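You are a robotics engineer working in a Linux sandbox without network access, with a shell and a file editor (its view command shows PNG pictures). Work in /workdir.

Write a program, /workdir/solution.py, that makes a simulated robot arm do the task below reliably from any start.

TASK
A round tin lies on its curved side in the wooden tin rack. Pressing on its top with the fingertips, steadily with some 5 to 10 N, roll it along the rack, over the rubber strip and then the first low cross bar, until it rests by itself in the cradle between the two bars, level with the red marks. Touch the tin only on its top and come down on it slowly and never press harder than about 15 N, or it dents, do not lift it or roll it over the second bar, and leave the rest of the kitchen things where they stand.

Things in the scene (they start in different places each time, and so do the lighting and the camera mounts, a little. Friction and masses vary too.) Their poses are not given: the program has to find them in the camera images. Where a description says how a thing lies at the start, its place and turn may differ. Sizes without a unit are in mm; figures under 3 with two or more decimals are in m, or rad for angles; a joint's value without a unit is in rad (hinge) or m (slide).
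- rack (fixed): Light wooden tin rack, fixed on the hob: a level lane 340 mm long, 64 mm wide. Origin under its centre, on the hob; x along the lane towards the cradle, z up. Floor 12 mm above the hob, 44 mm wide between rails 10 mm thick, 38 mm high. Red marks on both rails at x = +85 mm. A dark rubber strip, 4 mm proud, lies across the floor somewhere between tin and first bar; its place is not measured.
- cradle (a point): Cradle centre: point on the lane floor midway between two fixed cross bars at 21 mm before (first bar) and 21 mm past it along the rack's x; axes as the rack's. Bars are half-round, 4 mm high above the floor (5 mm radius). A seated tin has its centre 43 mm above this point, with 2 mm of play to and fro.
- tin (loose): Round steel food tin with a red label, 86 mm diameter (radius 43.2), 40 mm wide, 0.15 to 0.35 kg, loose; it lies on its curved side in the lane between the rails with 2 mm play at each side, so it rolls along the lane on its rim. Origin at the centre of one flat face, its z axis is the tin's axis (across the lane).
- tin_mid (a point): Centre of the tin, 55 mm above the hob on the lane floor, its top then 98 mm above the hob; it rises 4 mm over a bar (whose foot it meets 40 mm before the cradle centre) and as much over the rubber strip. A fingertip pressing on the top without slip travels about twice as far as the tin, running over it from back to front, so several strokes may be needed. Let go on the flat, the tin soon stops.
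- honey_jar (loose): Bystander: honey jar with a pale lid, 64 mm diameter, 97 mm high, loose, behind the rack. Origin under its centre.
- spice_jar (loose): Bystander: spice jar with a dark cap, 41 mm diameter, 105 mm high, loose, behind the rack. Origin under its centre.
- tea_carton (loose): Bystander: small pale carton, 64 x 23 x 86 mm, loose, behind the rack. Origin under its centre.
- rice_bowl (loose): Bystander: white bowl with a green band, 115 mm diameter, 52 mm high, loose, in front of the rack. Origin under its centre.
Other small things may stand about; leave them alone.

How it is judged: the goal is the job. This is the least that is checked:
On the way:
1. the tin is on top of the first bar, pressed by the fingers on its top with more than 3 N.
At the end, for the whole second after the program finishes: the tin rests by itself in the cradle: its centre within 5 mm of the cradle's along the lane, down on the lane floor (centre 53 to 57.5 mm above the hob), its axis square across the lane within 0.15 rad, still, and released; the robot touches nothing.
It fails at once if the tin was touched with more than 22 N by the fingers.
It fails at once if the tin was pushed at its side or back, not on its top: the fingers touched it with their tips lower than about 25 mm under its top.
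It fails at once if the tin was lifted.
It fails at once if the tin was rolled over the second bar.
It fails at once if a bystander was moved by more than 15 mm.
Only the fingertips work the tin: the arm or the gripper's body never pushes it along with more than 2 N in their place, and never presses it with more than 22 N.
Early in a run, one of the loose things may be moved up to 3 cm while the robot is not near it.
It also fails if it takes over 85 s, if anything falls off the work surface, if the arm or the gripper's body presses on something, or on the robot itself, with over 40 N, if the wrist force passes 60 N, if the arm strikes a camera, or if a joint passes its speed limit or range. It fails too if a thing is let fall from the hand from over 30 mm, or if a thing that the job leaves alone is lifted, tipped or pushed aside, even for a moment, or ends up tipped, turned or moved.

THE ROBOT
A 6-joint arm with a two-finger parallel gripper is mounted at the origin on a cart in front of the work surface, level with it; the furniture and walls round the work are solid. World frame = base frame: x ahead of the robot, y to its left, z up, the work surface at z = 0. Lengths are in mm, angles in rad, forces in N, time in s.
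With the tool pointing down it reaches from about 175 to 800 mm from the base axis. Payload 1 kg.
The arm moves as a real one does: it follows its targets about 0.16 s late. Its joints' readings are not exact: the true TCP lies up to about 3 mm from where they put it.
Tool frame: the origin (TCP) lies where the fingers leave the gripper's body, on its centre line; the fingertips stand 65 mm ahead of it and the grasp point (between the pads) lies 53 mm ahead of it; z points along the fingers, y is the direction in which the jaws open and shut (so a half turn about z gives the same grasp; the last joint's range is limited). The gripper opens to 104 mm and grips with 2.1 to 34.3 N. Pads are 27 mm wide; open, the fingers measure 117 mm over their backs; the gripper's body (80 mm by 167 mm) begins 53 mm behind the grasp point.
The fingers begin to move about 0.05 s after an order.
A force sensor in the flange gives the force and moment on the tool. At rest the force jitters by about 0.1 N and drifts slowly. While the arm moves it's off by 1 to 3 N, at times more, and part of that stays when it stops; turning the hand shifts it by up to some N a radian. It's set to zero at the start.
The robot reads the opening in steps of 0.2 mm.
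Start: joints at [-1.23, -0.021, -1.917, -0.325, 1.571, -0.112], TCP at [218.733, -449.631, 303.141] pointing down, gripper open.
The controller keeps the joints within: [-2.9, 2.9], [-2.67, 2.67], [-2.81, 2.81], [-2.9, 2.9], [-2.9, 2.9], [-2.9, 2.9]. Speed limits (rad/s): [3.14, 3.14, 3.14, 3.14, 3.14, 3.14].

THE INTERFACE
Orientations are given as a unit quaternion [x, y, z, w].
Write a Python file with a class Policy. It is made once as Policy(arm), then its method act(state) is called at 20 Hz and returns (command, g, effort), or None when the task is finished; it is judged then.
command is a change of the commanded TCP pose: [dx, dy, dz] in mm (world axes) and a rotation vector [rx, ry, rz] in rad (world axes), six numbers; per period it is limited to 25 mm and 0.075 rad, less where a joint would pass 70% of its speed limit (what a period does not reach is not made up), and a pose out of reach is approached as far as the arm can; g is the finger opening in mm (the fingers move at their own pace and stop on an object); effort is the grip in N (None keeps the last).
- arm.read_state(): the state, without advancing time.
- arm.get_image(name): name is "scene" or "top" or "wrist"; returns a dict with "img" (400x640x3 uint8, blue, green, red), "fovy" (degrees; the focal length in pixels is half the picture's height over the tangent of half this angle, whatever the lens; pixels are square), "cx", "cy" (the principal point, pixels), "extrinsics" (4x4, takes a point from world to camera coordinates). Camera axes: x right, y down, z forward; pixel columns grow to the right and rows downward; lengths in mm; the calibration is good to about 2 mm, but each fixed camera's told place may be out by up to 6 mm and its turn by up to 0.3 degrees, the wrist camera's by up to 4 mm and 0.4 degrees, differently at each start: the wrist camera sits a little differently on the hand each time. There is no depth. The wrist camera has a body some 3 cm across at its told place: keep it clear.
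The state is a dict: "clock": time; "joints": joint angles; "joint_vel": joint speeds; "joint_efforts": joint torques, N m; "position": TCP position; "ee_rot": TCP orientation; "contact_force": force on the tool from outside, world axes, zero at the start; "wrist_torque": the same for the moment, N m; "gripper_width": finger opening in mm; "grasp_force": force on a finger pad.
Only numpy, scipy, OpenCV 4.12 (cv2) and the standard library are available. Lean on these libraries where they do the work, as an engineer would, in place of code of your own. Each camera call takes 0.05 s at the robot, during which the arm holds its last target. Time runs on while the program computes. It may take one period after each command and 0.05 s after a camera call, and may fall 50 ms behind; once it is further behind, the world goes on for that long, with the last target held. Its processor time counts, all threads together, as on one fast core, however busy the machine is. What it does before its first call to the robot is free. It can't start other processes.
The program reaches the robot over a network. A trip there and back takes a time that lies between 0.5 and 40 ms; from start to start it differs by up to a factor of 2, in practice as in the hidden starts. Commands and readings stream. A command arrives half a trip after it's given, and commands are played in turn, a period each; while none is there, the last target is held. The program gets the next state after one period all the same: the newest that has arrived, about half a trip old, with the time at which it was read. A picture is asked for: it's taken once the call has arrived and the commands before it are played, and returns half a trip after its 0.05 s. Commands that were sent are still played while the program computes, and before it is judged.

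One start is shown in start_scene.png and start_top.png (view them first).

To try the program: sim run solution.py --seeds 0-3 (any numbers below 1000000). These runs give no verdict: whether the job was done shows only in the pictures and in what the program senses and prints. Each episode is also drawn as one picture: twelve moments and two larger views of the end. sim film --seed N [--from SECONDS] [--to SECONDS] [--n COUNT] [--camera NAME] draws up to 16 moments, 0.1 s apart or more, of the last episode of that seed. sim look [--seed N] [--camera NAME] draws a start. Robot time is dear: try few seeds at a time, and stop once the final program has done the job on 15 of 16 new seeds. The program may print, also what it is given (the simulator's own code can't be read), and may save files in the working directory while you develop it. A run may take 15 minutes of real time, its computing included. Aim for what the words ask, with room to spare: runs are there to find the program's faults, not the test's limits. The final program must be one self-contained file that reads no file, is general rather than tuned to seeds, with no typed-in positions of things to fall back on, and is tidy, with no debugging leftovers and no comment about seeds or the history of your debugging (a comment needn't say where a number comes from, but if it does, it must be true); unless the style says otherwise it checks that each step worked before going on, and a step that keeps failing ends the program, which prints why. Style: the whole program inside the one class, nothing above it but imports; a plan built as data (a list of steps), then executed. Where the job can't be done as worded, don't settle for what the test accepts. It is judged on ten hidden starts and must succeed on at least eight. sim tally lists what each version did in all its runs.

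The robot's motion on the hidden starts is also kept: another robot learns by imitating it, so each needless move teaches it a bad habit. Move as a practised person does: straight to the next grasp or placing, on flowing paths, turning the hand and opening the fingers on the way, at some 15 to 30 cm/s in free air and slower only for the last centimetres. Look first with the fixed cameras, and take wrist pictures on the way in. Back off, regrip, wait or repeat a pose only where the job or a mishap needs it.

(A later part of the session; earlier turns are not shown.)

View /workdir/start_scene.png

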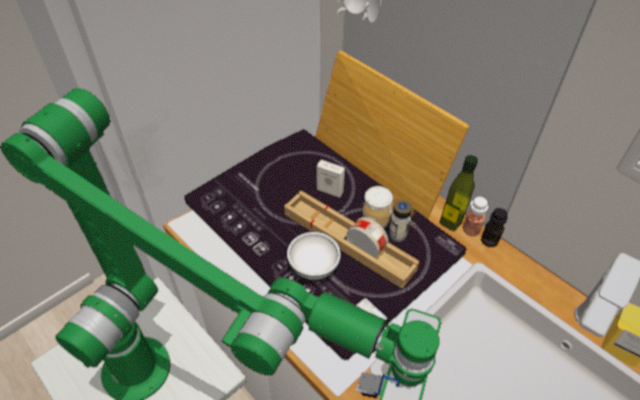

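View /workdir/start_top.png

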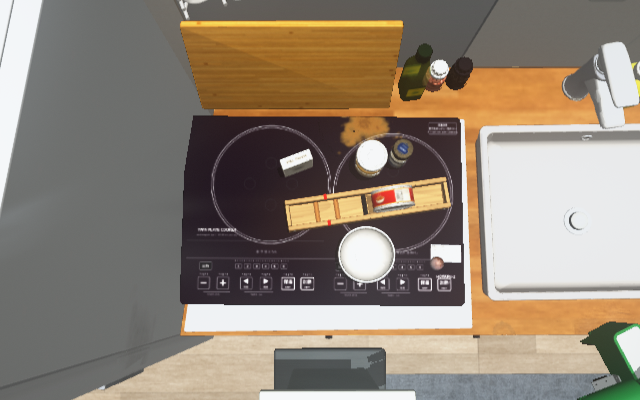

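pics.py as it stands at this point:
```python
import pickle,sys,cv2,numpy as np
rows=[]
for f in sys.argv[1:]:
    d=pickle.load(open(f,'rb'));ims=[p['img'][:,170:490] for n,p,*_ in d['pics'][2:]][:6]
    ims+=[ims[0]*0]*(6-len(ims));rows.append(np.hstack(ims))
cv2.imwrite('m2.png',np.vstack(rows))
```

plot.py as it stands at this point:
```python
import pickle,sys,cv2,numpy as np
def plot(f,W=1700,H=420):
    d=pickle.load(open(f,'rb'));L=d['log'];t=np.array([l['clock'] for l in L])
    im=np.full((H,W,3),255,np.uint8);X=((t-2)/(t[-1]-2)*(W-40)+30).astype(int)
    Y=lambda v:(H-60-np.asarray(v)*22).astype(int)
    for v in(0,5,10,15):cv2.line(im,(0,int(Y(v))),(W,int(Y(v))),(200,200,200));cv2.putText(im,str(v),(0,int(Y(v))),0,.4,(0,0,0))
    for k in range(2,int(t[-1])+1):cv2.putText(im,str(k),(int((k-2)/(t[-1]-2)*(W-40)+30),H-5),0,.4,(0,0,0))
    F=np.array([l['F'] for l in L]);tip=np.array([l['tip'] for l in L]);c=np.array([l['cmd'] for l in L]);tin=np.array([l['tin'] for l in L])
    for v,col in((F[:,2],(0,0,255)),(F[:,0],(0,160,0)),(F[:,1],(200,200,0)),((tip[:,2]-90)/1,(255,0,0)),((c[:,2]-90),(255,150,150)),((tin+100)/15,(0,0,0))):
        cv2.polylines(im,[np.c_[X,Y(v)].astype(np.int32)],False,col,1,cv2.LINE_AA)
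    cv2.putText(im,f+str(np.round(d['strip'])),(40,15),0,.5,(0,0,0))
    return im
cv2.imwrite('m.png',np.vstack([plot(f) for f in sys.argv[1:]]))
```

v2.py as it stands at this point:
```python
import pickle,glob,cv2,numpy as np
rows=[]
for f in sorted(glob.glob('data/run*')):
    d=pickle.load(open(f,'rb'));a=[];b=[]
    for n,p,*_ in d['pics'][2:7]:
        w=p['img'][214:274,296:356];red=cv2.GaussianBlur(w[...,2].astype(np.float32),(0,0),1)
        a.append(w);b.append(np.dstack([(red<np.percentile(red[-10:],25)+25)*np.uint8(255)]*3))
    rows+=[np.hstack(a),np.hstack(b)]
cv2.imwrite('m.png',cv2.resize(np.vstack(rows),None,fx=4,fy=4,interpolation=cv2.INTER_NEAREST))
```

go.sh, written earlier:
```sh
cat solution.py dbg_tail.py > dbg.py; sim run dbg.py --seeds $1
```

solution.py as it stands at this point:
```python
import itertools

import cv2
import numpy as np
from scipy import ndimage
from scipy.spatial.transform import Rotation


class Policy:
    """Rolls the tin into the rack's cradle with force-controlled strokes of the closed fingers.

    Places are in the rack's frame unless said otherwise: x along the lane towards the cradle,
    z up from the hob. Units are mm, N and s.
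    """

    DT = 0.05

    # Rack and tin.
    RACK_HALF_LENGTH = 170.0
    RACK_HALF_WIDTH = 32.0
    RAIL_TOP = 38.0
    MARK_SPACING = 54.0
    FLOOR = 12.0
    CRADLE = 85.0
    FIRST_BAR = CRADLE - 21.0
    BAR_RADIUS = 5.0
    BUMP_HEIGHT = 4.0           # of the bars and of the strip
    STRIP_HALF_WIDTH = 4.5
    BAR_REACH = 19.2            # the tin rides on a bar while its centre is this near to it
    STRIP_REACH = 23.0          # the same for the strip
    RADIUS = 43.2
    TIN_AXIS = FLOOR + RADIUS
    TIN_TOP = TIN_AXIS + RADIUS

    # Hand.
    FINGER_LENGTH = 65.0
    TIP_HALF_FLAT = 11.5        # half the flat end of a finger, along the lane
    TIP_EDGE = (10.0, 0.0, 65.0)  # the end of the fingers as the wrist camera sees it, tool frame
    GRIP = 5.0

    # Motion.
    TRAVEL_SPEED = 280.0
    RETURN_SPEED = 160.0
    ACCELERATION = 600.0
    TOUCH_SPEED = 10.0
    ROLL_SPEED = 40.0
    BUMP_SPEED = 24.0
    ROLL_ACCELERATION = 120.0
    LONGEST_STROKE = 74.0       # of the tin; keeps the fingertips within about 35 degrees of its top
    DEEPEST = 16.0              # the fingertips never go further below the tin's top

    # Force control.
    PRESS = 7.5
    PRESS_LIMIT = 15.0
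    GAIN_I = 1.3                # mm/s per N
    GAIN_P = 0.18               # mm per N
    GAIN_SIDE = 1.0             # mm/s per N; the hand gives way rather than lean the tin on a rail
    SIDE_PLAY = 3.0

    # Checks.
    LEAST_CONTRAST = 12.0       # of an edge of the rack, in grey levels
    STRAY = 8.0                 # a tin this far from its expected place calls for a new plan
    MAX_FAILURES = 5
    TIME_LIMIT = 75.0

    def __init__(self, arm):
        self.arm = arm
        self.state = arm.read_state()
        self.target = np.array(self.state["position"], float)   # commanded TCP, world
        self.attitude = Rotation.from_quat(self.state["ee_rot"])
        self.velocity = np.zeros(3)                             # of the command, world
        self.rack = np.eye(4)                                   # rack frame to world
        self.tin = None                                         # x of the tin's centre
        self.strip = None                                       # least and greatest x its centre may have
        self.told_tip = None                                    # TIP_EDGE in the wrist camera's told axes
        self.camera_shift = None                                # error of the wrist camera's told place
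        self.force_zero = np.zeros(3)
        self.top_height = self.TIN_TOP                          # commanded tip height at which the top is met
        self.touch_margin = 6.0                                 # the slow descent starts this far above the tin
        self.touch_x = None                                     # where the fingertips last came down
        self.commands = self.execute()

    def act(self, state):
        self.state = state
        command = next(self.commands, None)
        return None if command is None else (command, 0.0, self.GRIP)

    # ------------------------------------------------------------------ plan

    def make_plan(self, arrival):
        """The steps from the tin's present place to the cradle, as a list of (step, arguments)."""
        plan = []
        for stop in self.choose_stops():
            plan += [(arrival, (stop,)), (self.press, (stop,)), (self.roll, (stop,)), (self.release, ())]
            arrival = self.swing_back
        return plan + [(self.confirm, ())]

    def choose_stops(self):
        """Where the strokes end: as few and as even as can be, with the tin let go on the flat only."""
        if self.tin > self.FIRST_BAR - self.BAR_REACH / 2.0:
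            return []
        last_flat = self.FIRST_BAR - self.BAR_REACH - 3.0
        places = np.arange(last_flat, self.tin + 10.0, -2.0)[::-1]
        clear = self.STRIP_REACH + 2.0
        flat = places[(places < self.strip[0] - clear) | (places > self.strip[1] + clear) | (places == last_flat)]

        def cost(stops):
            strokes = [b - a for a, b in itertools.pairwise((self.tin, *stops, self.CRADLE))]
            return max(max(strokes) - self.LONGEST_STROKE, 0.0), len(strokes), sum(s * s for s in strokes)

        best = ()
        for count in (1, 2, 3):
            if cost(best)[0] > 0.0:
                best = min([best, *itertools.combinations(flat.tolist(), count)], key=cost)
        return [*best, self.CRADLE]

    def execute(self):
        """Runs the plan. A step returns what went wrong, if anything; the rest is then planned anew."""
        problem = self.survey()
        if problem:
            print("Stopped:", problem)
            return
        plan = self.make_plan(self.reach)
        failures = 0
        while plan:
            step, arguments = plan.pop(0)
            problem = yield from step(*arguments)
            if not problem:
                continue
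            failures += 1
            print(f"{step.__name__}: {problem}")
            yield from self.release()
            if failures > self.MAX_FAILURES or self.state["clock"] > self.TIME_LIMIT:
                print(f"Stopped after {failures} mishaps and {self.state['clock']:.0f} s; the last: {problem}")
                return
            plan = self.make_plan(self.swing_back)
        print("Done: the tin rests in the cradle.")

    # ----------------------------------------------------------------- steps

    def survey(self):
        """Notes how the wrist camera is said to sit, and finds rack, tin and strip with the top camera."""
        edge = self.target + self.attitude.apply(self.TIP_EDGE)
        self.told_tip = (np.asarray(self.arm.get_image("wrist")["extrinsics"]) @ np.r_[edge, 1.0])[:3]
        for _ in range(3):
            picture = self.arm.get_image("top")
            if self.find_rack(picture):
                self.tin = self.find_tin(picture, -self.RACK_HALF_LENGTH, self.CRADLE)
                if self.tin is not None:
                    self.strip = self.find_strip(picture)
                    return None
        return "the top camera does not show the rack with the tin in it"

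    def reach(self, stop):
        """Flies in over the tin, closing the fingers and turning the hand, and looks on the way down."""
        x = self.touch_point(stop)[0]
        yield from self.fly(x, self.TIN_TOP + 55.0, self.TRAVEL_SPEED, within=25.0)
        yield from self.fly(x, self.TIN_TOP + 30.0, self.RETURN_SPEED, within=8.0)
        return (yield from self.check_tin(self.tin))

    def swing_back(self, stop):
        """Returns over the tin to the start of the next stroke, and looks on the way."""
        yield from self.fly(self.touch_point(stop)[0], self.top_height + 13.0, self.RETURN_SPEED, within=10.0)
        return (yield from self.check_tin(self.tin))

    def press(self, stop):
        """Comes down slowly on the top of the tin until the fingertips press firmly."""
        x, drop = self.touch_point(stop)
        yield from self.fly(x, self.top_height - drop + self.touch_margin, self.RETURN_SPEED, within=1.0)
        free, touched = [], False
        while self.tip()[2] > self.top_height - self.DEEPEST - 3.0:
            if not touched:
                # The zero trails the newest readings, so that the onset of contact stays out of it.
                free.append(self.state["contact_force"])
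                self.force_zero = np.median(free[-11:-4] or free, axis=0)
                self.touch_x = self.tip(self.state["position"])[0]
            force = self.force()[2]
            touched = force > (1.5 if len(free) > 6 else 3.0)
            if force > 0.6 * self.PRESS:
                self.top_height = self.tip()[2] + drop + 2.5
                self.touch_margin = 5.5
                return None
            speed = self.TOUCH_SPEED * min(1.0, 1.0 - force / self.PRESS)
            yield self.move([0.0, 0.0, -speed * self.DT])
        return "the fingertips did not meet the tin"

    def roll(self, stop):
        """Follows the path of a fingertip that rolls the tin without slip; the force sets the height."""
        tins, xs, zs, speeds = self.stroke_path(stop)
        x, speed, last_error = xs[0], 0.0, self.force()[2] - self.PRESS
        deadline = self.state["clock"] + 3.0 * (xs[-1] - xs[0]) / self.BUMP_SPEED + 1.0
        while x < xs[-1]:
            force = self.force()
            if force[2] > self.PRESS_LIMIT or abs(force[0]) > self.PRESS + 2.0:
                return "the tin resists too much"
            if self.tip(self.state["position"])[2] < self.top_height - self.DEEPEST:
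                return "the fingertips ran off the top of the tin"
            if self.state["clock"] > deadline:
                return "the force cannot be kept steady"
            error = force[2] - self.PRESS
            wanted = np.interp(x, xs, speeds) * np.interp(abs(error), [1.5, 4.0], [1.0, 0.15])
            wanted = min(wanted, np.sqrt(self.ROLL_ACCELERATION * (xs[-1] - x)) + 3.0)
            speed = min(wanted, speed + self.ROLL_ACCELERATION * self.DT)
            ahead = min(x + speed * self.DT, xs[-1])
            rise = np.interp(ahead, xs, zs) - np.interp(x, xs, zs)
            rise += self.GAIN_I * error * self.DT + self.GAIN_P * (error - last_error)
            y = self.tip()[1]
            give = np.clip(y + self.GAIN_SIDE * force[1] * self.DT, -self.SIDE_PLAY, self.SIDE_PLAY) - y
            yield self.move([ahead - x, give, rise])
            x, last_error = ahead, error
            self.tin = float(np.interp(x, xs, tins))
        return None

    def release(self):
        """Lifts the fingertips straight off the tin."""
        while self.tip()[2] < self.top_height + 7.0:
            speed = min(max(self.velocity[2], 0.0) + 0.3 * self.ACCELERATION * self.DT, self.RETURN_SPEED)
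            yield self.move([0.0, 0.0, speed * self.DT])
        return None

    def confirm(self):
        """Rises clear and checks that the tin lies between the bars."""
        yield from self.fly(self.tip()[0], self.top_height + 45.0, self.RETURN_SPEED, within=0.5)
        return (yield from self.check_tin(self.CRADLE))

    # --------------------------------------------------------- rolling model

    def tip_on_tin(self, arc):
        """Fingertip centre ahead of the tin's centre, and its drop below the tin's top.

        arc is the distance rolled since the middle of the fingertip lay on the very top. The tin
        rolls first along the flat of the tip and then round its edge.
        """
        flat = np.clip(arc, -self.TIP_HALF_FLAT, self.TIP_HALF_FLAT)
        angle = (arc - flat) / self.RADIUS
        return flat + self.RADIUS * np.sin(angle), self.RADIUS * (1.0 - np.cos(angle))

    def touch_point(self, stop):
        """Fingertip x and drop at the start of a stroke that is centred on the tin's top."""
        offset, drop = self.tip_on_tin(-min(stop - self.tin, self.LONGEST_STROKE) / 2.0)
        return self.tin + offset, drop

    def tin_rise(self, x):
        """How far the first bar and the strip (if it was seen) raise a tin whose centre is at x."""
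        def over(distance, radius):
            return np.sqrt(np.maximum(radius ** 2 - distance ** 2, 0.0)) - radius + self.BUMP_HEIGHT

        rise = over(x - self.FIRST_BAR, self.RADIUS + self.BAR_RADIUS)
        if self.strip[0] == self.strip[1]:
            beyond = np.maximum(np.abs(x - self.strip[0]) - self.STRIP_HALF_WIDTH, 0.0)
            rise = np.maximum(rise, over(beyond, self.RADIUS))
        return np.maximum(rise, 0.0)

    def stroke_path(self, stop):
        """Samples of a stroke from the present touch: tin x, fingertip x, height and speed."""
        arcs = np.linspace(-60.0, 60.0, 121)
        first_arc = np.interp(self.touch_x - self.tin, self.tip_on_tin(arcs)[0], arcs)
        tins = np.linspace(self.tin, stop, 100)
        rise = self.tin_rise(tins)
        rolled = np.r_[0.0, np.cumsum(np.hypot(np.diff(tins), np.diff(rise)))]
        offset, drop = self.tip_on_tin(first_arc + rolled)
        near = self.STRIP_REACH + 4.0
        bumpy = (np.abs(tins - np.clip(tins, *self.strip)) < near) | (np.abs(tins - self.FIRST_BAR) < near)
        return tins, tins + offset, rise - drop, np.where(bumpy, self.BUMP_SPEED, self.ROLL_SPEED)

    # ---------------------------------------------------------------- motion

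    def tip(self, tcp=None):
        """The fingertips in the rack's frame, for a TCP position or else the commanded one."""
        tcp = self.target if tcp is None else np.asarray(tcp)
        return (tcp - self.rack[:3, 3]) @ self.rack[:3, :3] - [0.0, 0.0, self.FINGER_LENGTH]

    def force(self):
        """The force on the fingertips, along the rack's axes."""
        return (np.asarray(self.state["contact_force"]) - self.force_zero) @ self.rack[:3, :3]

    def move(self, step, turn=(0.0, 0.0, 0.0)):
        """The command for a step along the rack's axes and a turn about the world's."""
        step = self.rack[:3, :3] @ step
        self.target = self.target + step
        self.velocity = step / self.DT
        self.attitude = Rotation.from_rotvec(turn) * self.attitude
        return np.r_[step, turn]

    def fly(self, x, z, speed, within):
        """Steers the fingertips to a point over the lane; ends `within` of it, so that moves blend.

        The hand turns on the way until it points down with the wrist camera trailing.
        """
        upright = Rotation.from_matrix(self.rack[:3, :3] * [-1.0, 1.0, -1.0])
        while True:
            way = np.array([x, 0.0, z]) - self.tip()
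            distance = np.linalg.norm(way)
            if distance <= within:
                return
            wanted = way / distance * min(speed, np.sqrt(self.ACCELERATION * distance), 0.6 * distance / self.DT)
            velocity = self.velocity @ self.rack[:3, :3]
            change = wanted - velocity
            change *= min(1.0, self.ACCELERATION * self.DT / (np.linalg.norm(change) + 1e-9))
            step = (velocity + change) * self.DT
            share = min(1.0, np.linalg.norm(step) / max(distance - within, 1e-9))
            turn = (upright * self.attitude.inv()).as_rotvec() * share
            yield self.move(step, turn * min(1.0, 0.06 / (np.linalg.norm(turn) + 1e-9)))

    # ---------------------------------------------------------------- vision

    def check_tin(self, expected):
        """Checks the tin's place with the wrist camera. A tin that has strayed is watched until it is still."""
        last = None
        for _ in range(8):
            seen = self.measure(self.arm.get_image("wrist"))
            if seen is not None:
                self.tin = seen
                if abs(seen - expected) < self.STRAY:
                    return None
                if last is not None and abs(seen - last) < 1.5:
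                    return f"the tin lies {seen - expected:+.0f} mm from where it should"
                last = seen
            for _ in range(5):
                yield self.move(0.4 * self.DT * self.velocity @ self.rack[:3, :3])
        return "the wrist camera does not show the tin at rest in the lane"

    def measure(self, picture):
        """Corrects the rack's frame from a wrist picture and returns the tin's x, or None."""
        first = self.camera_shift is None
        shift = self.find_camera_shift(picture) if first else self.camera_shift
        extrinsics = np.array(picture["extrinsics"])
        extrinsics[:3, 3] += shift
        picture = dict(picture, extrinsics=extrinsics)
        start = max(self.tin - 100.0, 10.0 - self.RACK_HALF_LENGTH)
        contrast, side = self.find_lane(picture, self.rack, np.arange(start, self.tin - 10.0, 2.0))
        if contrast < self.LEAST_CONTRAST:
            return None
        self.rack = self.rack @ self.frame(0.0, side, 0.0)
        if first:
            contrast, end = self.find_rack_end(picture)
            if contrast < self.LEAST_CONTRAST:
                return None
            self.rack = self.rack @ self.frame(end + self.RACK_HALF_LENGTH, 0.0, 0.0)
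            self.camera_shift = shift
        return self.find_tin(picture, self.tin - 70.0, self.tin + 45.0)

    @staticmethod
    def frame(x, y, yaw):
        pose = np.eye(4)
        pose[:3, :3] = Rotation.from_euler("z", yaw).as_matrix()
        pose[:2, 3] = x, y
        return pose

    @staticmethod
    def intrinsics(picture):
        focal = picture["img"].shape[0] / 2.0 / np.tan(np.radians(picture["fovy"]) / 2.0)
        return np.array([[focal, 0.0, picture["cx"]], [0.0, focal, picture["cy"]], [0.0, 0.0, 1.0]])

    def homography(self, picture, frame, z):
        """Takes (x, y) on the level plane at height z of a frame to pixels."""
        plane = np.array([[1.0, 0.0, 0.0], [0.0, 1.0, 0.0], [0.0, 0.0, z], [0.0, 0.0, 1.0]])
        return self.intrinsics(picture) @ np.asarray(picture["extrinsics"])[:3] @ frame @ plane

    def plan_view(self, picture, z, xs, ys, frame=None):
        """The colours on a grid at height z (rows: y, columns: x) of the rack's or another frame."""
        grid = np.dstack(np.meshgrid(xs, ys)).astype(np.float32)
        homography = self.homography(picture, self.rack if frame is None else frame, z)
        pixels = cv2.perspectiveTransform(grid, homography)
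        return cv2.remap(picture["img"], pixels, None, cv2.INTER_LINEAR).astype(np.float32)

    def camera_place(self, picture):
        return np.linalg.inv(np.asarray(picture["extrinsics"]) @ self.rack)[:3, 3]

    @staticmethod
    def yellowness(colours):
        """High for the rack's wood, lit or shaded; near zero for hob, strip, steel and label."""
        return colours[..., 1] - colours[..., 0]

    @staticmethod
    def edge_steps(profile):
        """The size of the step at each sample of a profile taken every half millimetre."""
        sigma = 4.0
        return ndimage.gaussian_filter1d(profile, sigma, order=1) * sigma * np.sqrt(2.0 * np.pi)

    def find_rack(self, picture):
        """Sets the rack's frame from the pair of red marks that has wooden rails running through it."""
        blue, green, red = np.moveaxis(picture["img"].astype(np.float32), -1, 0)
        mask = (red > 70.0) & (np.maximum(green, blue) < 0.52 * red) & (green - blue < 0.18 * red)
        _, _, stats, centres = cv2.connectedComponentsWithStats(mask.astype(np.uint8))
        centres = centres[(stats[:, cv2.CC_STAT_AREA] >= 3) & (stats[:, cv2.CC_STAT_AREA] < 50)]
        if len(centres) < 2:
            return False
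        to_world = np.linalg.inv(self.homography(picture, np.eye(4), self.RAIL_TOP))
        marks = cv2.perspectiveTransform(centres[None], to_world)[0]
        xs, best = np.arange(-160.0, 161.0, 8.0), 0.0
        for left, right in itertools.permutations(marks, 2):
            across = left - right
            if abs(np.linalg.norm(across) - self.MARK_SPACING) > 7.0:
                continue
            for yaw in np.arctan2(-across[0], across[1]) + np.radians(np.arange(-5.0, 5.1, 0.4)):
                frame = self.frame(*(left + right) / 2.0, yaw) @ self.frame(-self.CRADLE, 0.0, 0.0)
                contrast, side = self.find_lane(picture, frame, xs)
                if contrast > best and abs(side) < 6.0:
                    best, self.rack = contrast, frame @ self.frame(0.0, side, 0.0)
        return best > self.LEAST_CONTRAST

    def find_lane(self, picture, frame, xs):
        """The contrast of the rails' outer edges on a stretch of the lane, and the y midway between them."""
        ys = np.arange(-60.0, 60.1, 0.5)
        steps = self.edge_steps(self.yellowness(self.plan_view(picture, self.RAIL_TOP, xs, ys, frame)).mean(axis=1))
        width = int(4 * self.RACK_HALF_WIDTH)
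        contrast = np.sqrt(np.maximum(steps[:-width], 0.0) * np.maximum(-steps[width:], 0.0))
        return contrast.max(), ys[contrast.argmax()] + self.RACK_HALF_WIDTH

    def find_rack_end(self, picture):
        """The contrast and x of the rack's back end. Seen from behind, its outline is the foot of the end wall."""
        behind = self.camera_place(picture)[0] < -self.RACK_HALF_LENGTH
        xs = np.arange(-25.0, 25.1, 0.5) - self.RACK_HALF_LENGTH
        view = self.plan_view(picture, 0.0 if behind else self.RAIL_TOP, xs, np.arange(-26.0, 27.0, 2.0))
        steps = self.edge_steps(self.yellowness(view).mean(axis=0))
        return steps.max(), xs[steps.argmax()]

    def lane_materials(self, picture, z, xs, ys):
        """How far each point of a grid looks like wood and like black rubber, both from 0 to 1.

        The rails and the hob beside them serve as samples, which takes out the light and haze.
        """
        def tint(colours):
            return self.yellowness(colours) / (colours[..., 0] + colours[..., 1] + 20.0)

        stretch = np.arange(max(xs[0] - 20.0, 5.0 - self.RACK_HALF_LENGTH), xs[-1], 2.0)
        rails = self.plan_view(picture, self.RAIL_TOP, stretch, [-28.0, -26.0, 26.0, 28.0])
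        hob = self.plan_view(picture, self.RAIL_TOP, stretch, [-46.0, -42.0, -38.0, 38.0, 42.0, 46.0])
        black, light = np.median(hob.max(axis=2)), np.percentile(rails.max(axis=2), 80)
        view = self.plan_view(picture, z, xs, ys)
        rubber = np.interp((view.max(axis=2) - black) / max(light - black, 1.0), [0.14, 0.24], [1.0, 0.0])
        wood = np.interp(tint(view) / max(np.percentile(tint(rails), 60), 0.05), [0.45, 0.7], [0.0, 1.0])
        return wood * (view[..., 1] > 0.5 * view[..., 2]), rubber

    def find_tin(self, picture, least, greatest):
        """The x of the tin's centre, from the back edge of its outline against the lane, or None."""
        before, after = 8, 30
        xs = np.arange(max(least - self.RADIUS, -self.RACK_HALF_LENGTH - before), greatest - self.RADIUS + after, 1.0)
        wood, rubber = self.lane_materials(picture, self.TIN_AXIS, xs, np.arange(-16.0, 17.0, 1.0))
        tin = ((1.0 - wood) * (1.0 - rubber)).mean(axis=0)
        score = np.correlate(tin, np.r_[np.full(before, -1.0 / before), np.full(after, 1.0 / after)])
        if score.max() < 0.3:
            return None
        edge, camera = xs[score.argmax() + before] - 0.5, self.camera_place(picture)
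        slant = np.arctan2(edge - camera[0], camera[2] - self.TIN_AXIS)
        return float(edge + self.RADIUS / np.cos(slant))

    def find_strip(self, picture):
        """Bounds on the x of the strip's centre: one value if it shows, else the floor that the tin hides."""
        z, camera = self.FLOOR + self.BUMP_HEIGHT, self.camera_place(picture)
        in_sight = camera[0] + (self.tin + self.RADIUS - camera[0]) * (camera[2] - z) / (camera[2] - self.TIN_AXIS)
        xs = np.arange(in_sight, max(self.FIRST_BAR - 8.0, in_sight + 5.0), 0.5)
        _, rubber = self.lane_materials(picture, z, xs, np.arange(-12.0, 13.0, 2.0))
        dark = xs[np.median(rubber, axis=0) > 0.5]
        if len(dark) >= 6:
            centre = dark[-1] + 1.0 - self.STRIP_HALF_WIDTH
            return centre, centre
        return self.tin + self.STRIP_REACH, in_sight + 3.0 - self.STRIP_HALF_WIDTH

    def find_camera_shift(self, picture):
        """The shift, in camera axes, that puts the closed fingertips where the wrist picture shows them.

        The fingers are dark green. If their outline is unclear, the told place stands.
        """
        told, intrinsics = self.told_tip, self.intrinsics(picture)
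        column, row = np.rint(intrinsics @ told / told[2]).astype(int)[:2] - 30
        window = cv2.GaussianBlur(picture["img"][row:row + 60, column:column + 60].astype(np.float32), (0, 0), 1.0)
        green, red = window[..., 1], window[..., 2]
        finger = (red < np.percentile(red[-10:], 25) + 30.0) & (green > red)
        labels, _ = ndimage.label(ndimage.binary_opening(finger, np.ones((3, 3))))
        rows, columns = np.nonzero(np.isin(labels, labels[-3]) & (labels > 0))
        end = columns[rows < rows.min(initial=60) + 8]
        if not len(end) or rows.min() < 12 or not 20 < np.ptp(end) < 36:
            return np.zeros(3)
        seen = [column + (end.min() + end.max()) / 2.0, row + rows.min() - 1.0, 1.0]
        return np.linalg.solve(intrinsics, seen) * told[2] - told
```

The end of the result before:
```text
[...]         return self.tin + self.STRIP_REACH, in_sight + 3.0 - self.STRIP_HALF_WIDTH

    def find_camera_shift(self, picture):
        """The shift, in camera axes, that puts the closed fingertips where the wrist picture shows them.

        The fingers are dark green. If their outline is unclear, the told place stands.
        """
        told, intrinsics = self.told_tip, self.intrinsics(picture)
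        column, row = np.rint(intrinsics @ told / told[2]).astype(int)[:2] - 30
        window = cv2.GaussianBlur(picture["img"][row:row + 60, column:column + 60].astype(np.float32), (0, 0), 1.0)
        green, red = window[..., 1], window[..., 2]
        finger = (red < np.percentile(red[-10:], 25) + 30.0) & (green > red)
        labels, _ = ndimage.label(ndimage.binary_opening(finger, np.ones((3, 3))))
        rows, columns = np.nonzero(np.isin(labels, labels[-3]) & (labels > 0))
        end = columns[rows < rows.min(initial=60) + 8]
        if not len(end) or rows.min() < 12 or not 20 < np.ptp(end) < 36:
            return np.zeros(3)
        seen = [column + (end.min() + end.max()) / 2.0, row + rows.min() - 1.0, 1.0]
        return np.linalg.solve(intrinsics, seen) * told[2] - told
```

```bash
cd /workdir; python3 - <<'E'
s=open('solution.py').read()
def rep(a,b):
    global s
    assert s.count(a)==1,a
    s=s.replace(a,b)
rep("# the fingertips never go further below the tin's top","# a stroke is given up with the fingertips this far below the tin's top")
rep("self.tip()[2] + drop + 2.5\n                self.touch_margin = 5.5\n","self.tip()[2] + drop + self.TOUCH_GIVE\n")
rep("self.top_height - drop + self.touch_margin","self.top_height - drop + self.TOUCH_MARGIN")
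rep("        self.touch_margin = 6.0                                 # the slow descent starts this far above the tin\n","")
rep("    TOUCH_SPEED = 10.0\n","    TOUCH_SPEED = 10.0\n    TOUCH_MARGIN = 6.0          # the slow descent starts this far above the tin\n    TOUCH_GIVE = 2.5            # the command runs about this far into the tin before the press is firm\n")
rep("self.top_height - self.DEEPEST - 3.0","self.top_height - self.DEEPEST - self.TOUCH_GIVE")
rep("    RAIL_TOP","    RAIL_TOP") if False else None
open('solution.py','w').write(s)
E
cat solution.py dbg_tail.py > dbg2.py; cat >> dbg2.py <<'E'
    def confirm(s):
        r=yield from super().confirm()
        out=[]
        for k in range(6):
            p=s.real.get_image('wrist')
            v=s.plan_view(p,s.TIN_TOP,np.arange(60,110,.25),np.arange(-12,12,.25)).mean(2).astype(np.float32)
            w=s.plan_view(p,s.RAIL_TOP,np.arange(70,100,.25),np.r_[29:32:.5,-32:-29:.5]);w=(w[...,2]-2*w[...,1]).mean(0);w=np.maximum(w-np.median(w)-20,0)
            if k==0:v0=v
            M=np.eye(2,3,dtype=np.float32)
            try: cv2.findTransformECC(v0,v,M,cv2.MOTION_TRANSLATION)
            except Exception: M[:]=np.nan
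            out.append((round(float(M[0,2])*.25,2),round(float(w@np.arange(70,100,.25)/(w.sum()+1e-9)),1)))
            for _ in range(2): yield s.move([0,0,0.])
        print('label shift, mark x after the end',out)
        return r
E
rm data/run*; sim run dbg2.py --seeds 20-23; python3 pics.py data/run*
```

View /workdir/m2.png

```text
seed 20: ran (23.92 s)
  peaks (forces smoothed over 0.04 s; joint_speed as a share of its limit): {'wrist_N': 9.7, 'joint_speed': 0.28}
  printed:
    tin -61.1 strip [-7.4 -7.4] stops [-34.2  25.8  85. ] rack [538.   46.1]
    t=2.6 expected -61.1 seen -59.4 rack [541.4  51.1] shift [ 0.1 -1.1  0. ]
    t=6.8 expected -34.2 seen -33.8 rack [541.9  51.2] shift [ 0.1 -1.1  0. ]
    t=14.3 expected 25.8 seen 25.0 rack [542.4  51.2] shift [ 0.1 -1.1  0. ]
    t=21.4 expected 85.0 seen 85.5 rack [542.9  51.2] shift [ 0.1 -1.1  0. ]
    label shift, mark x after the end [(0.0, 85.5), (-0.0, 85.5), (-0.01, 85.5), (-0.01, 85.5), (0.0, 85.5), (-0.01, 85.6)]
    Done: the tin rests in the cradle.
    file run_35.61
    roll 4.4-6.0 Fz 4.0..9.5 sd 1.67 Fx -0.7..0.9 Fy 2.0 lowest tip 98.0
    roll 8.2-13.3 Fz 4.7..9.5 sd 1.10 Fx -3.3..2.0 Fy 2.2 lowest tip 93.5
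    roll 15.7-20.5 Fz 5.1..9.1 sd 0.89 Fx -2.8..3.2 Fy 2.2 lowest tip 93.3
seed 21: ran (21.05 s)
  peaks (forces smoothed over 0.04 s; joint_speed as a share of its limit): {'wrist_N': 8.91, 'joint_speed': 0.33}
  printed:
    tin -46.3 strip [0.4 0.4] stops [25.8 85. ] rack [557.   41.3]
    t=2.6 expected -46.3 seen -44.2 rack [554.   34.4] shift [ 0.6 -3.   0. ]
    t=11.2 expected 25.8 seen 24.9 rack [554.4  34.3] shift [ 0.6 -3.   0. ]
    t=18.6 expected 85.0 seen 87.5 rack [554.4  34.3] shift [ 0.6 -3.   0. ]
    label shift, mark x after the end [(-0.0, 83.5), (0.01, 83.6), (-0.02, 83.4), (-0.01, 83.5), (-0.0, 83.5), (0.0, 83.4)]
    Done: the tin rests in the cradle.
    file run_26.48
    roll 4.3-10.1 Fz 4.3..9.2 sd 1.22 Fx -2.9..3.0 Fy 2.0 lowest tip 89.5
    roll 12.7-17.6 Fz 4.9..9.0 sd 0.92 Fx -2.7..3.0 Fy 2.7 lowest tip 92.7
seed 22: ran (25.48 s)
  peaks (forces smoothed over 0.04 s; joint_speed as a share of its limit): {'wrist_N': 9.52, 'joint_speed': 0.26}
  printed:
    tin -96.6 strip [-6.6 -6.6] stops [-36.2  23.8  85. ] rack [539.4 -48.9]
    t=2.3 expected -96.6 seen -95.6 rack [542.7 -47.1] shift [ 0.4 -1.1  0. ]
    t=8.3 expected -36.2 seen -34.9 rack [543.2 -47. ] shift [ 0.4 -1.1  0. ]
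    t=15.8 expected 23.8 seen 26.1 rack [543.2 -47. ] shift [ 0.4 -1.1  0. ]
    t=23.0 expected 85.0 seen 86.5 rack [543.2 -47. ] shift [ 0.4 -1.1  0. ]
    label shift, mark x after the end [(0.0, 84.9), (0.03, 84.8), (0.03, 85.0), (0.03, 84.9), (0.02, 84.9), (0.02, 84.9)]
    Done: the tin rests in the cradle.
    file run_42.53
    roll 4.1-7.4 Fz 5.3..8.0 sd 0.66 Fx -2.1..1.5 Fy 2.2 lowest tip 94.1
    roll 9.7-14.9 Fz 2.5..9.2 sd 1.32 Fx -3.6..1.9 Fy 3.2 lowest tip 94.0
    roll 17.2-22.1 Fz 4.7..8.3 sd 0.95 Fx -2.8..2.6 Fy 1.8 lowest tip 93.0
seed 23: ran (23.98 s)
  peaks (forces smoothed over 0.04 s; joint_speed as a share of its limit): {'wrist_N': 9.53, 'joint_speed': 0.33}
  printed:
    tin -59.3 strip [-0.2 -0.2] stops [-26.2  29.8  85. ] rack [533.9  67.4]
    t=2.6 expected -59.3 seen -58.4 rack [535.6  69.6] shift [0.8 0.4 0. ]
    t=7.2 expected -26.2 seen -27.0 rack [535.6  69.6] shift [0.8 0.4 0. ]
    t=14.6 expected 29.8 seen 30.1 rack [535.6  69.6] shift [0.8 0.4 0. ]
    t=21.5 expected 85.0 seen 86.5 rack [535.6  69.6] shift [0.8 0.4 0. ]
    label shift, mark x after the end [(-0.0, 86.9), (0.01, 86.9), (0.01, 86.9), (0.01, 86.9), (0.01, 86.9), (0.01, 87.0)]
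    Done: the tin rests in the cradle.
    file run_11.88
    roll 4.4-6.4 Fz 3.9..8.5 sd 1.00 Fx -1.4..0.9 Fy 1.8 lowest tip 97.7
    roll 8.6-13.6 Fz 4.6..9.4 sd 1.13 Fx -3.1..2.1 Fy 2.3 lowest tip 93.9
    roll 15.9-20.6 Fz 5.0..8.7 sd 0.97 Fx -3.5..2.3 Fy 1.8 lowest tip 94.0
seed 20 drawn, picture: /workdir/pics/film_19_20.png
seed 21 drawn, picture: /workdir/pics/film_19_21.png
seed 22 drawn, picture: /workdir/pics/film_19_22.png
seed 23 drawn, picture: /workdir/pics/film_19_23.png
4 run
```

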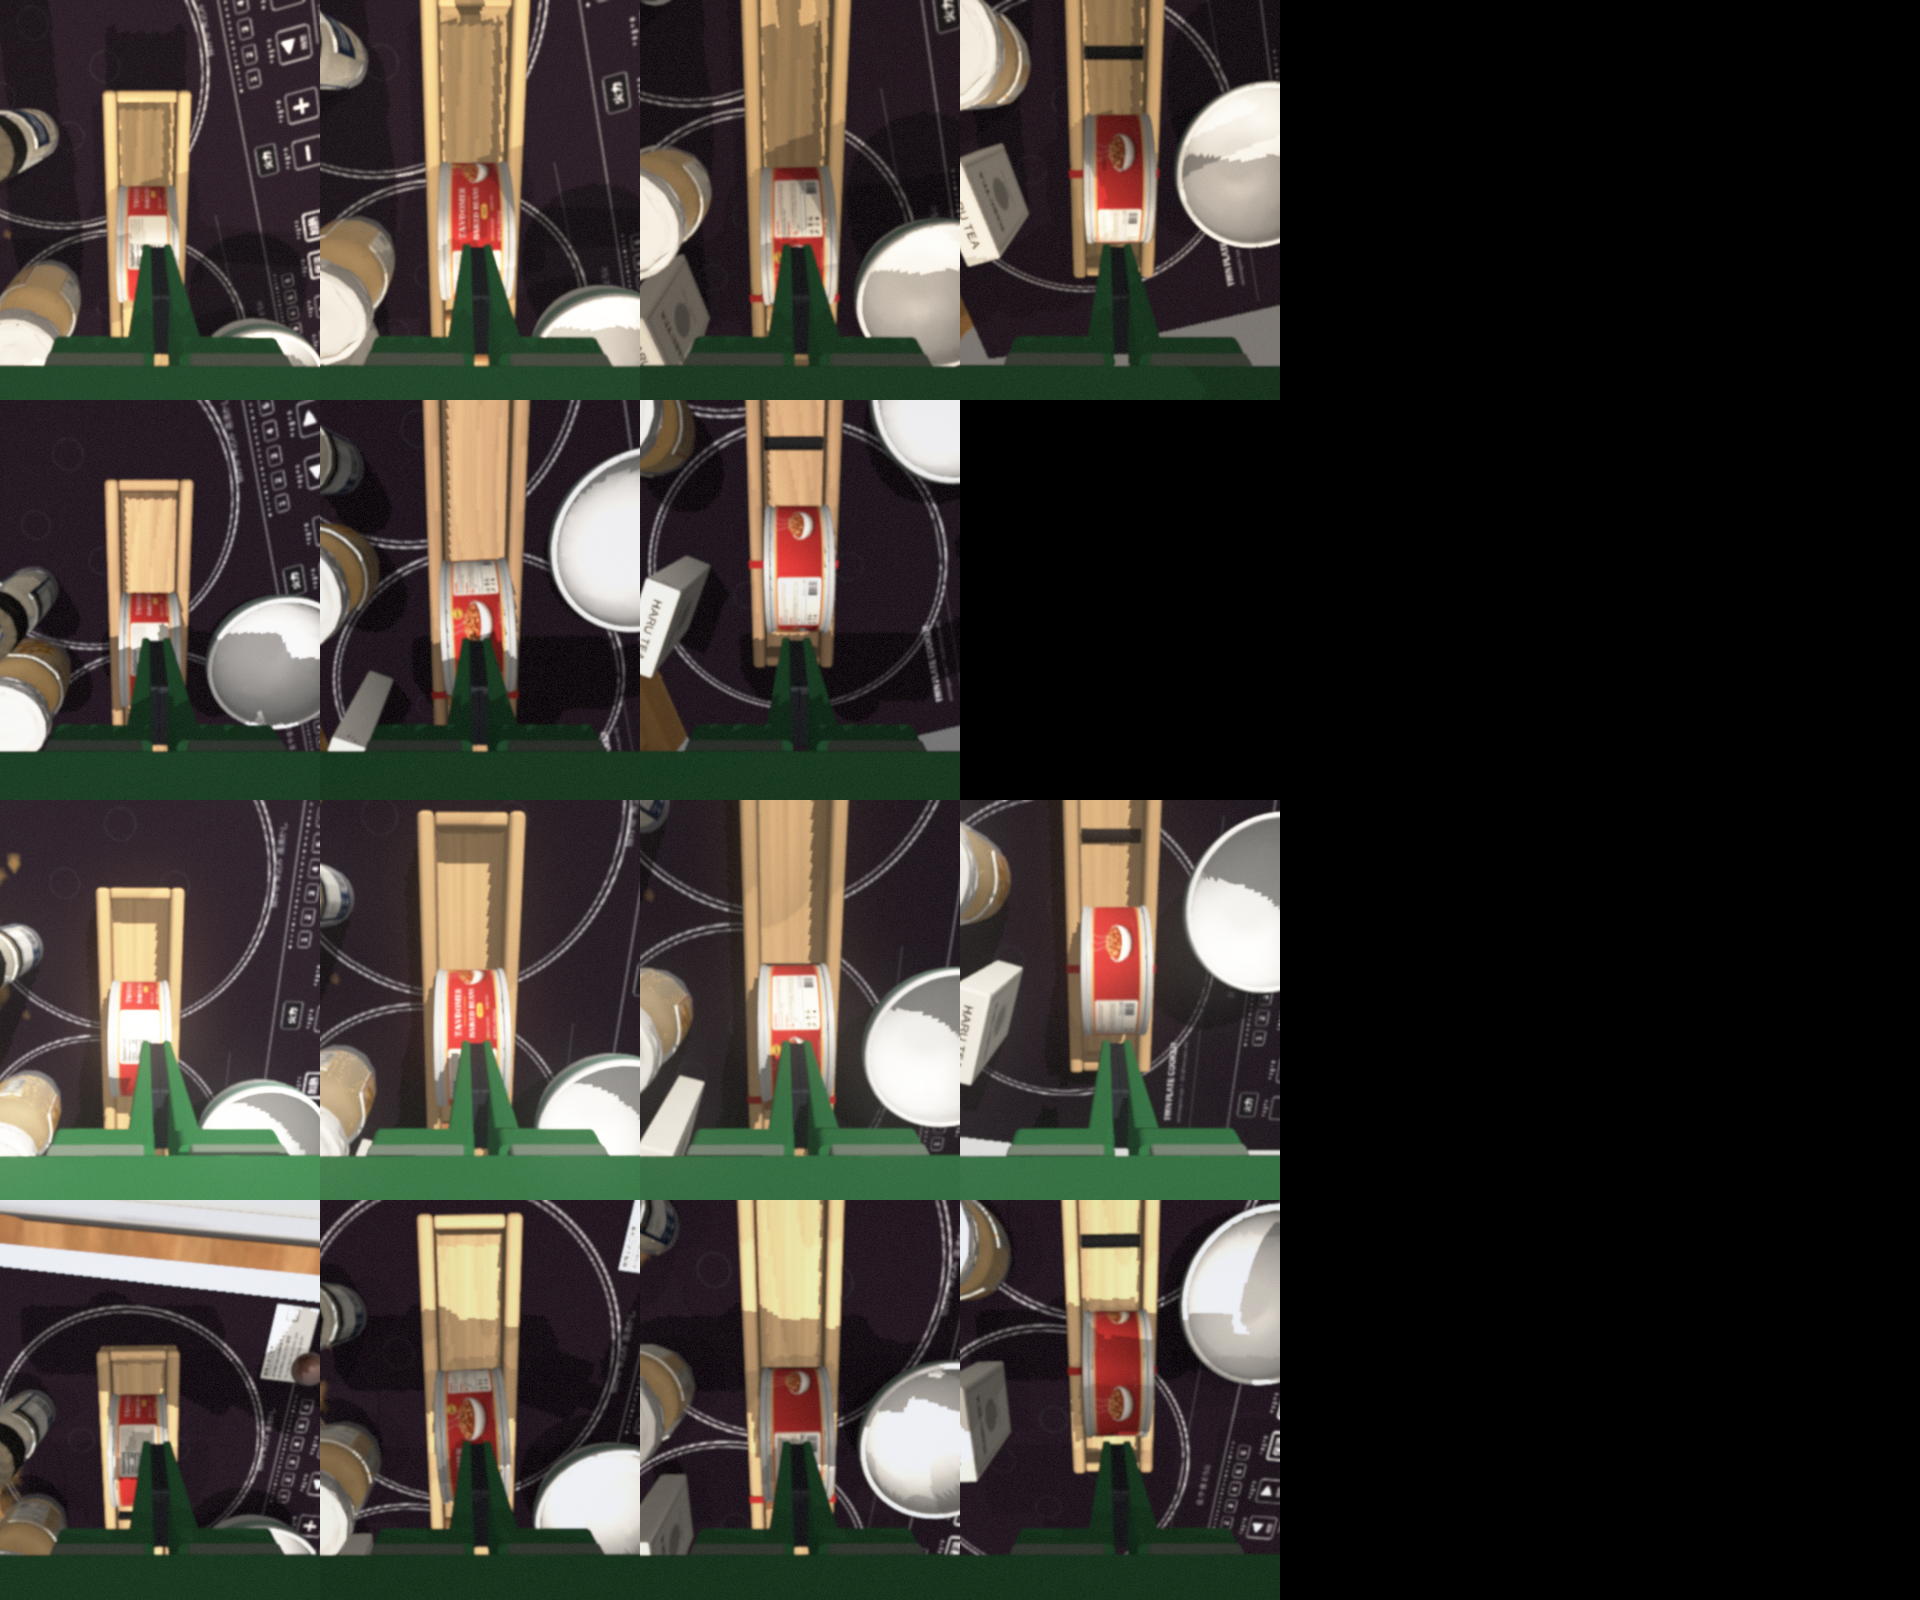

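```bash
cd /workdir; python3 - <<'E'
import pickle,glob,numpy as np,itertools
A=[]
for f in glob.glob('data/run*'):
    L=[l for l in pickle.load(open(f,'rb'))['log'] if l['tag']=='roll'];F=np.array([l['F'][2] for l in L]);A+=list(F)
    t=np.array([l['tin'] for l in L]);c=F[(t>61)&(t<70)]
    print(f,'on bar',c.min().round(1),c.mean().round(1),'longest <4N',max([len(list(g)) for k,g in itertools.groupby(F<4) if k],default=0))
A=np.array(A);print(((A>=5)&(A<=10)).mean(),A.mean())
E
sim run solution.py --seeds 300-307
```

```text
data/run_42.53.pkl on bar 7.1 7.7 longest <4N 3
data/run_11.88.pkl on bar 5.0 7.4 longest <4N 1
data/run_35.61.pkl on bar 6.6 7.4 longest <4N 1
data/run_26.48.pkl on bar 5.4 7.5 longest <4N 0
0.95625 6.901020466525764
seed 300: ran (23.22 s)
  peaks (forces smoothed over 0.04 s; joint_speed as a share of its limit): {'wrist_N': 9.4, 'joint_speed': 0.31}
  printed:
    Done: the tin rests in the cradle.
seed 301: ran (30.06 s)
  peaks (forces smoothed over 0.04 s; joint_speed as a share of its limit): {'wrist_N': 9.95, 'joint_speed': 0.22}
  printed:
    reach: the tin lies +20 mm from where it should
    roll: the fingertips ran off the top of the tin
    swing_back: the tin lies -23 mm from where it should
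    Done: the tin rests in the cradle.
seed 302: ran (20.9 s)
  peaks (forces smoothed over 0.04 s; joint_speed as a share of its limit): {'wrist_N': 10.32, 'joint_speed': 0.27}
  printed:
    Done: the tin rests in the cradle.
seed 303: ran (23.96 s)
  peaks (forces smoothed over 0.04 s; joint_speed as a share of its limit): {'wrist_N': 9.73, 'joint_speed': 0.32}
  printed:
    Done: the tin rests in the cradle.
seed 304: ran (23.57 s)
  peaks (forces smoothed over 0.04 s; joint_speed as a share of its limit): {'wrist_N': 9.24, 'joint_speed': 0.27}
  printed:
    Done: the tin rests in the cradle.
seed 305: ran (24.65 s)
  peaks (forces smoothed over 0.04 s; joint_speed as a share of its limit): {'wrist_N': 9.38, 'joint_speed': 0.28}
  printed:
    Done: the tin rests in the cradle.
seed 306: ran (25.1 s)
  peaks (forces smoothed over 0.04 s; joint_speed as a share of its limit): {'wrist_N': 9.86, 'joint_speed': 0.23}
  printed:
    Done: the tin rests in the cradle.
seed 307: ran (24.16 s)
  peaks (forces smoothed over 0.04 s; joint_speed as a share of its limit): {'wrist_N': 9.13, 'joint_speed': 0.23}
  printed:
    Done: the tin rests in the cradle.
seed 300 drawn, picture: /workdir/pics/film_27_300.png
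seed 301 drawn, picture: /workdir/pics/film_27_301.png
seed 302 drawn, picture: /workdir/pics/film_27_302.png
seed 303 drawn, picture: /workdir/pics/film_27_303.png
seed 304 drawn, picture: /workdir/pics/film_27_304.png
seed 305 drawn, picture: /workdir/pics/film_27_305.png
seed 306 drawn, picture: /workdir/pics/film_27_306.png
seed 307 drawn, picture: /workdir/pics/film_27_307.png
8 run
```

```bash
cd /workdir; mkdir -p old; mv data/run* old/; bash go.sh 301; python3 plot.py data/run*; python3 pics.py data/run*; python3 -c "
import cv2,glob,pickle,numpy as np
d=pickle.load(open(glob.glob('data/run*')[0],'rb'))
a=cv2.imread('m.png');b=cv2.imread('m2.png');c=cv2.resize(d['pics'][1][1]['img'][130:270,200:480],None,fx=3,fy=3)
pad=lambda i:np.pad(i,((0,0),(0,1920-i.shape[1]),(0,0)))
cv2.imwrite('m.png',np.vstack([pad(a),b,pad(c)]))"
```

View /workdir/m.png

```text
seed 301: ran (30.06 s)
  peaks (forces smoothed over 0.04 s; joint_speed as a share of its limit): {'wrist_N': 9.95, 'joint_speed': 0.22}
  printed:
    tin -98.0 strip [8. 8.] stops [-32.2  33.8  85. ] rack [516.1  66.1]
    t=2.6 expected -98.0 seen -77.8 rack [520.8  79.6] shift [0. 0. 0.]
    t=2.9 expected -77.8 seen -77.6 rack [520.3  79.4] shift [0. 0. 0.]
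    reach: the tin lies +20 mm from where it should
    tin -77.6 strip [8. 8.] stops [-22.2  33.8  85. ] rack [520.3  79.4]
    t=3.4 expected -77.6 seen -80.7 rack [520.3  79.4] shift [0. 0. 0.]
    roll: the fingertips ran off the top of the tin
    tin -27.1 strip [8. 8.] stops [33.8 85. ] rack [520.3  79.4]
    t=10.6 expected -27.1 seen -50.4 rack [520.8  79.6] shift [0. 0. 0.]
    t=10.9 expected -50.4 seen -50.3 rack [520.8  79.6] shift [0. 0. 0.]
    swing_back: the tin lies -23 mm from where it should
    tin -50.3 strip [8. 8.] stops [-18.2  33.8  85. ] rack [520.8  79.6]
    t=11.1 expected -50.3 seen -50.1 rack [520.8  79.6] shift [0. 0. 0.]
    t=15.4 expected -18.2 seen -15.9 rack [520.8  79.6] shift [0. 0. 0.]
    t=22.2 expected 33.8 seen 37.1 rack [520.8  79.6] shift [0. 0. 0.]
    t=28.7 expected 85.0 seen 81.5 rack [521.3  79.7] shift [0. 0. 0.]
    Done: the tin rests in the cradle.
    file run_66.15
    roll 4.7-9.5 Fz 3.3..8.1 sd 0.97 Fx -1.2..2.1 Fy 2.0 lowest tip 83.1
    roll 12.8-14.6 Fz 6.1..9.3 sd 1.03 Fx -1.9..0.4 Fy 2.4 lowest tip 97.8
    roll 16.7-21.3 Fz 3.4..9.1 sd 1.36 Fx -3.2..2.1 Fy 2.4 lowest tip 95.5
    roll 23.4-27.8 Fz 4.6..8.3 sd 0.90 Fx -3.2..2.6 Fy 2.0 lowest tip 94.8
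seed 301 drawn, picture: /workdir/pics/film_28_301.png
1 run
```

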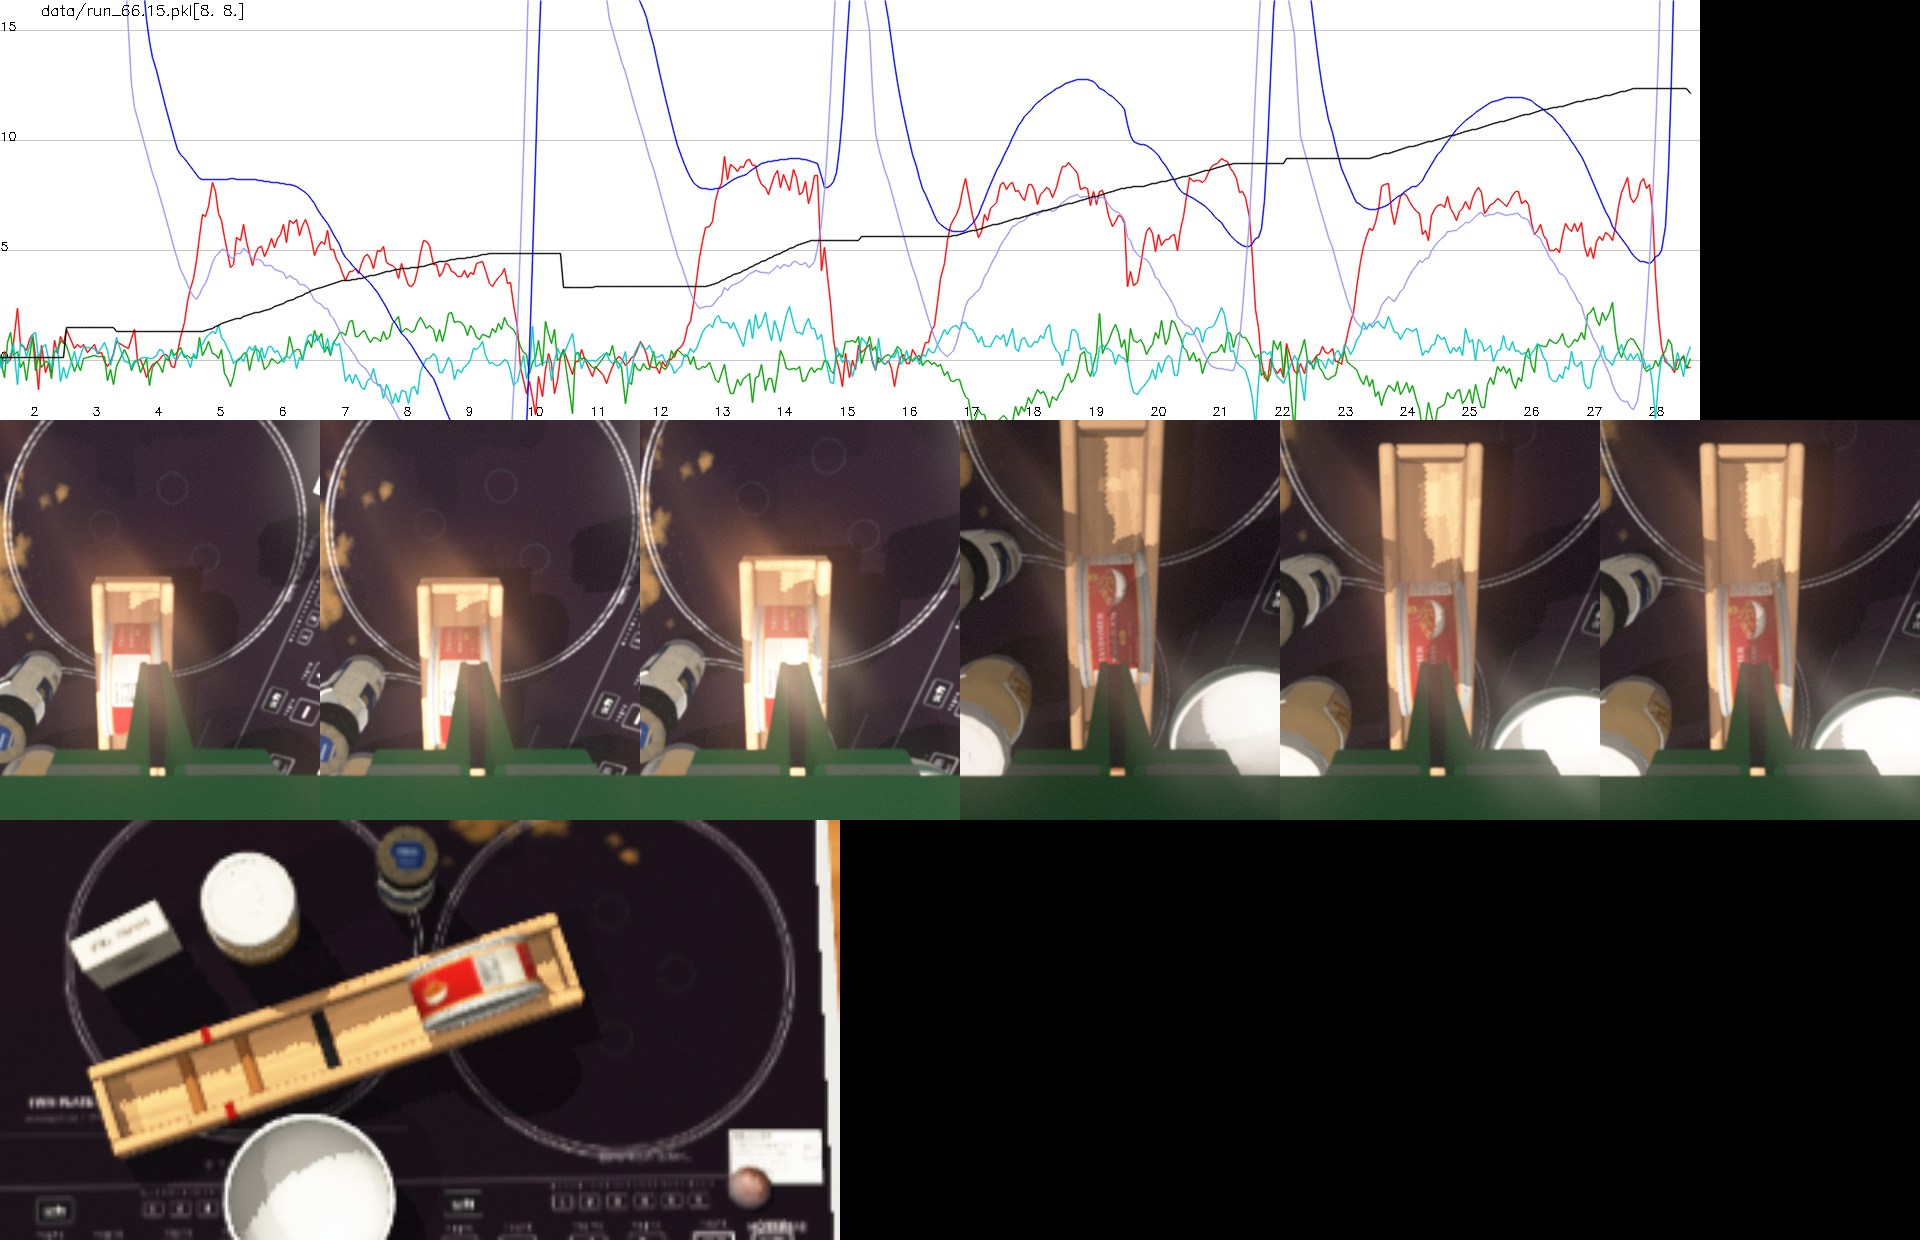

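```bash
cd /workdir; cp old/* data/; cat > v2.py <<'E'
import pickle,glob,cv2,numpy as np
from solution import Policy
np.set_printoptions(precision=0,suppress=True,linewidth=220)
d=pickle.load(open('data/run_66.15.pkl','rb'));P=Policy.__new__(Policy)
for k in (3,4):
    n,p,st,rack,tin=d['pics'][k];P.rack=rack
    xs=np.arange(-185,-105,3.);v=P.plan_view(p,55,xs,np.arange(-10,11.)).mean(0);print(xs);print(v[:,2]);print(v[:,2]-v[:,1]);print(v[:,1]-v[:,0])
    print('rail',P.plan_view(p,38,np.arange(-160,-100,10.),[-27.,27]).reshape(-1,3).T)
for f in sorted(glob.glob('data/run*')):
    d=pickle.load(open(f,'rb'));o=[]
    for n,p,st,rack,tin in d['pics'][1:2]+d['pics'][-3:]:
        P.rack=d['log'][-1]['rack'] if n=='wrist' else d['log'][0]['rack']
        w=P.plan_view(p,12,(tin or 210)+np.arange(-85,-70.),np.arange(-10,10.)).reshape(-1,3)
        o.append(np.percentile((w[:,1]-w[:,0])/np.maximum(w[:,2]-w[:,1],1),25).round(2))
    print(f,*o)
E
python3 v2.py
```

```text
[-185. -182. -179. -176. -173. -170. -167. -164. -161. -158. -155. -152. -149. -146. -143. -140. -137. -134. -131. -128. -125. -122. -119. -116. -113. -110. -107.]
[142. 191. 244. 254. 247. 240. 239. 232. 227. 221. 221. 221. 206. 196. 202. 209. 213. 217. 222. 222. 227. 245. 211. 206. 204. 201. 199.]
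[45. 52. 43. 20. 41. 39. 40. 47. 53. 57. 56. 56. 63. 72. 71. 75. 81. 83. 85. 95. 97. 18. 20. 20. 19. 18. 17.]
[24. 35. 51. 52. 52. 48. 48. 45. 43. 40. 40. 40. 33. 26. 29. 28. 24. 23. 22. 23. 22. 18. 20. 20. 19. 19. 19.]
rail [[193. 182. 197. 206. 214. 146. 208. 137. 135. 137. 136. 137.]
 [241. 233. 242. 247. 249. 189. 248. 183. 177. 180. 179. 178.]
 [255. 254. 255. 255. 255. 235. 255. 234. 229. 229. 229. 227.]]
[-185. -182. -179. -176. -173. -170. -167. -164. -161. -158. -155. -152. -149. -146. -143. -140. -137. -134. -131. -128. -125. -122. -119. -116. -113. -110. -107.]
[109. 126. 208. 255. 254. 245. 245. 243. 236. 232. 228. 229. 225. 211. 216. 221. 225. 228. 230. 233. 249. 253. 253. 254. 254. 255. 245.]
[37. 40. 54. 13. 24. 36. 34. 38. 45. 53. 55. 54. 57. 71. 70. 73. 73. 76. 79. 82. 25.  5.  4.  3.  2.  2.  6.]
[15. 19. 38. 47. 53. 49. 49. 48. 46. 43. 41. 41. 38. 27. 29. 27. 24. 23. 24. 24. 23. 11. 10.  8.  7.  5. 13.]
rail [[194. 179. 189. 194. 205. 152. 222. 144. 142. 147. 153. 159.]
 [241. 231. 236. 239. 245. 194. 252. 190. 186. 188. 192. 194.]
 [255. 254. 254. 254. 255. 237. 255. 236. 233. 233. 234. 230.]]
data/run_11.88.pkl 1.48 1.21 1.19 1.16
data/run_26.48.pkl 1.5 1.32 1.02 0.98
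data/run_35.61.pkl 1.71 1.36 1.15 1.17
data/run_42.53.pkl 23.67 3.33 3.05 4.36
data/run_66.15.pkl 1.0 0.8 0.81 0.69
```

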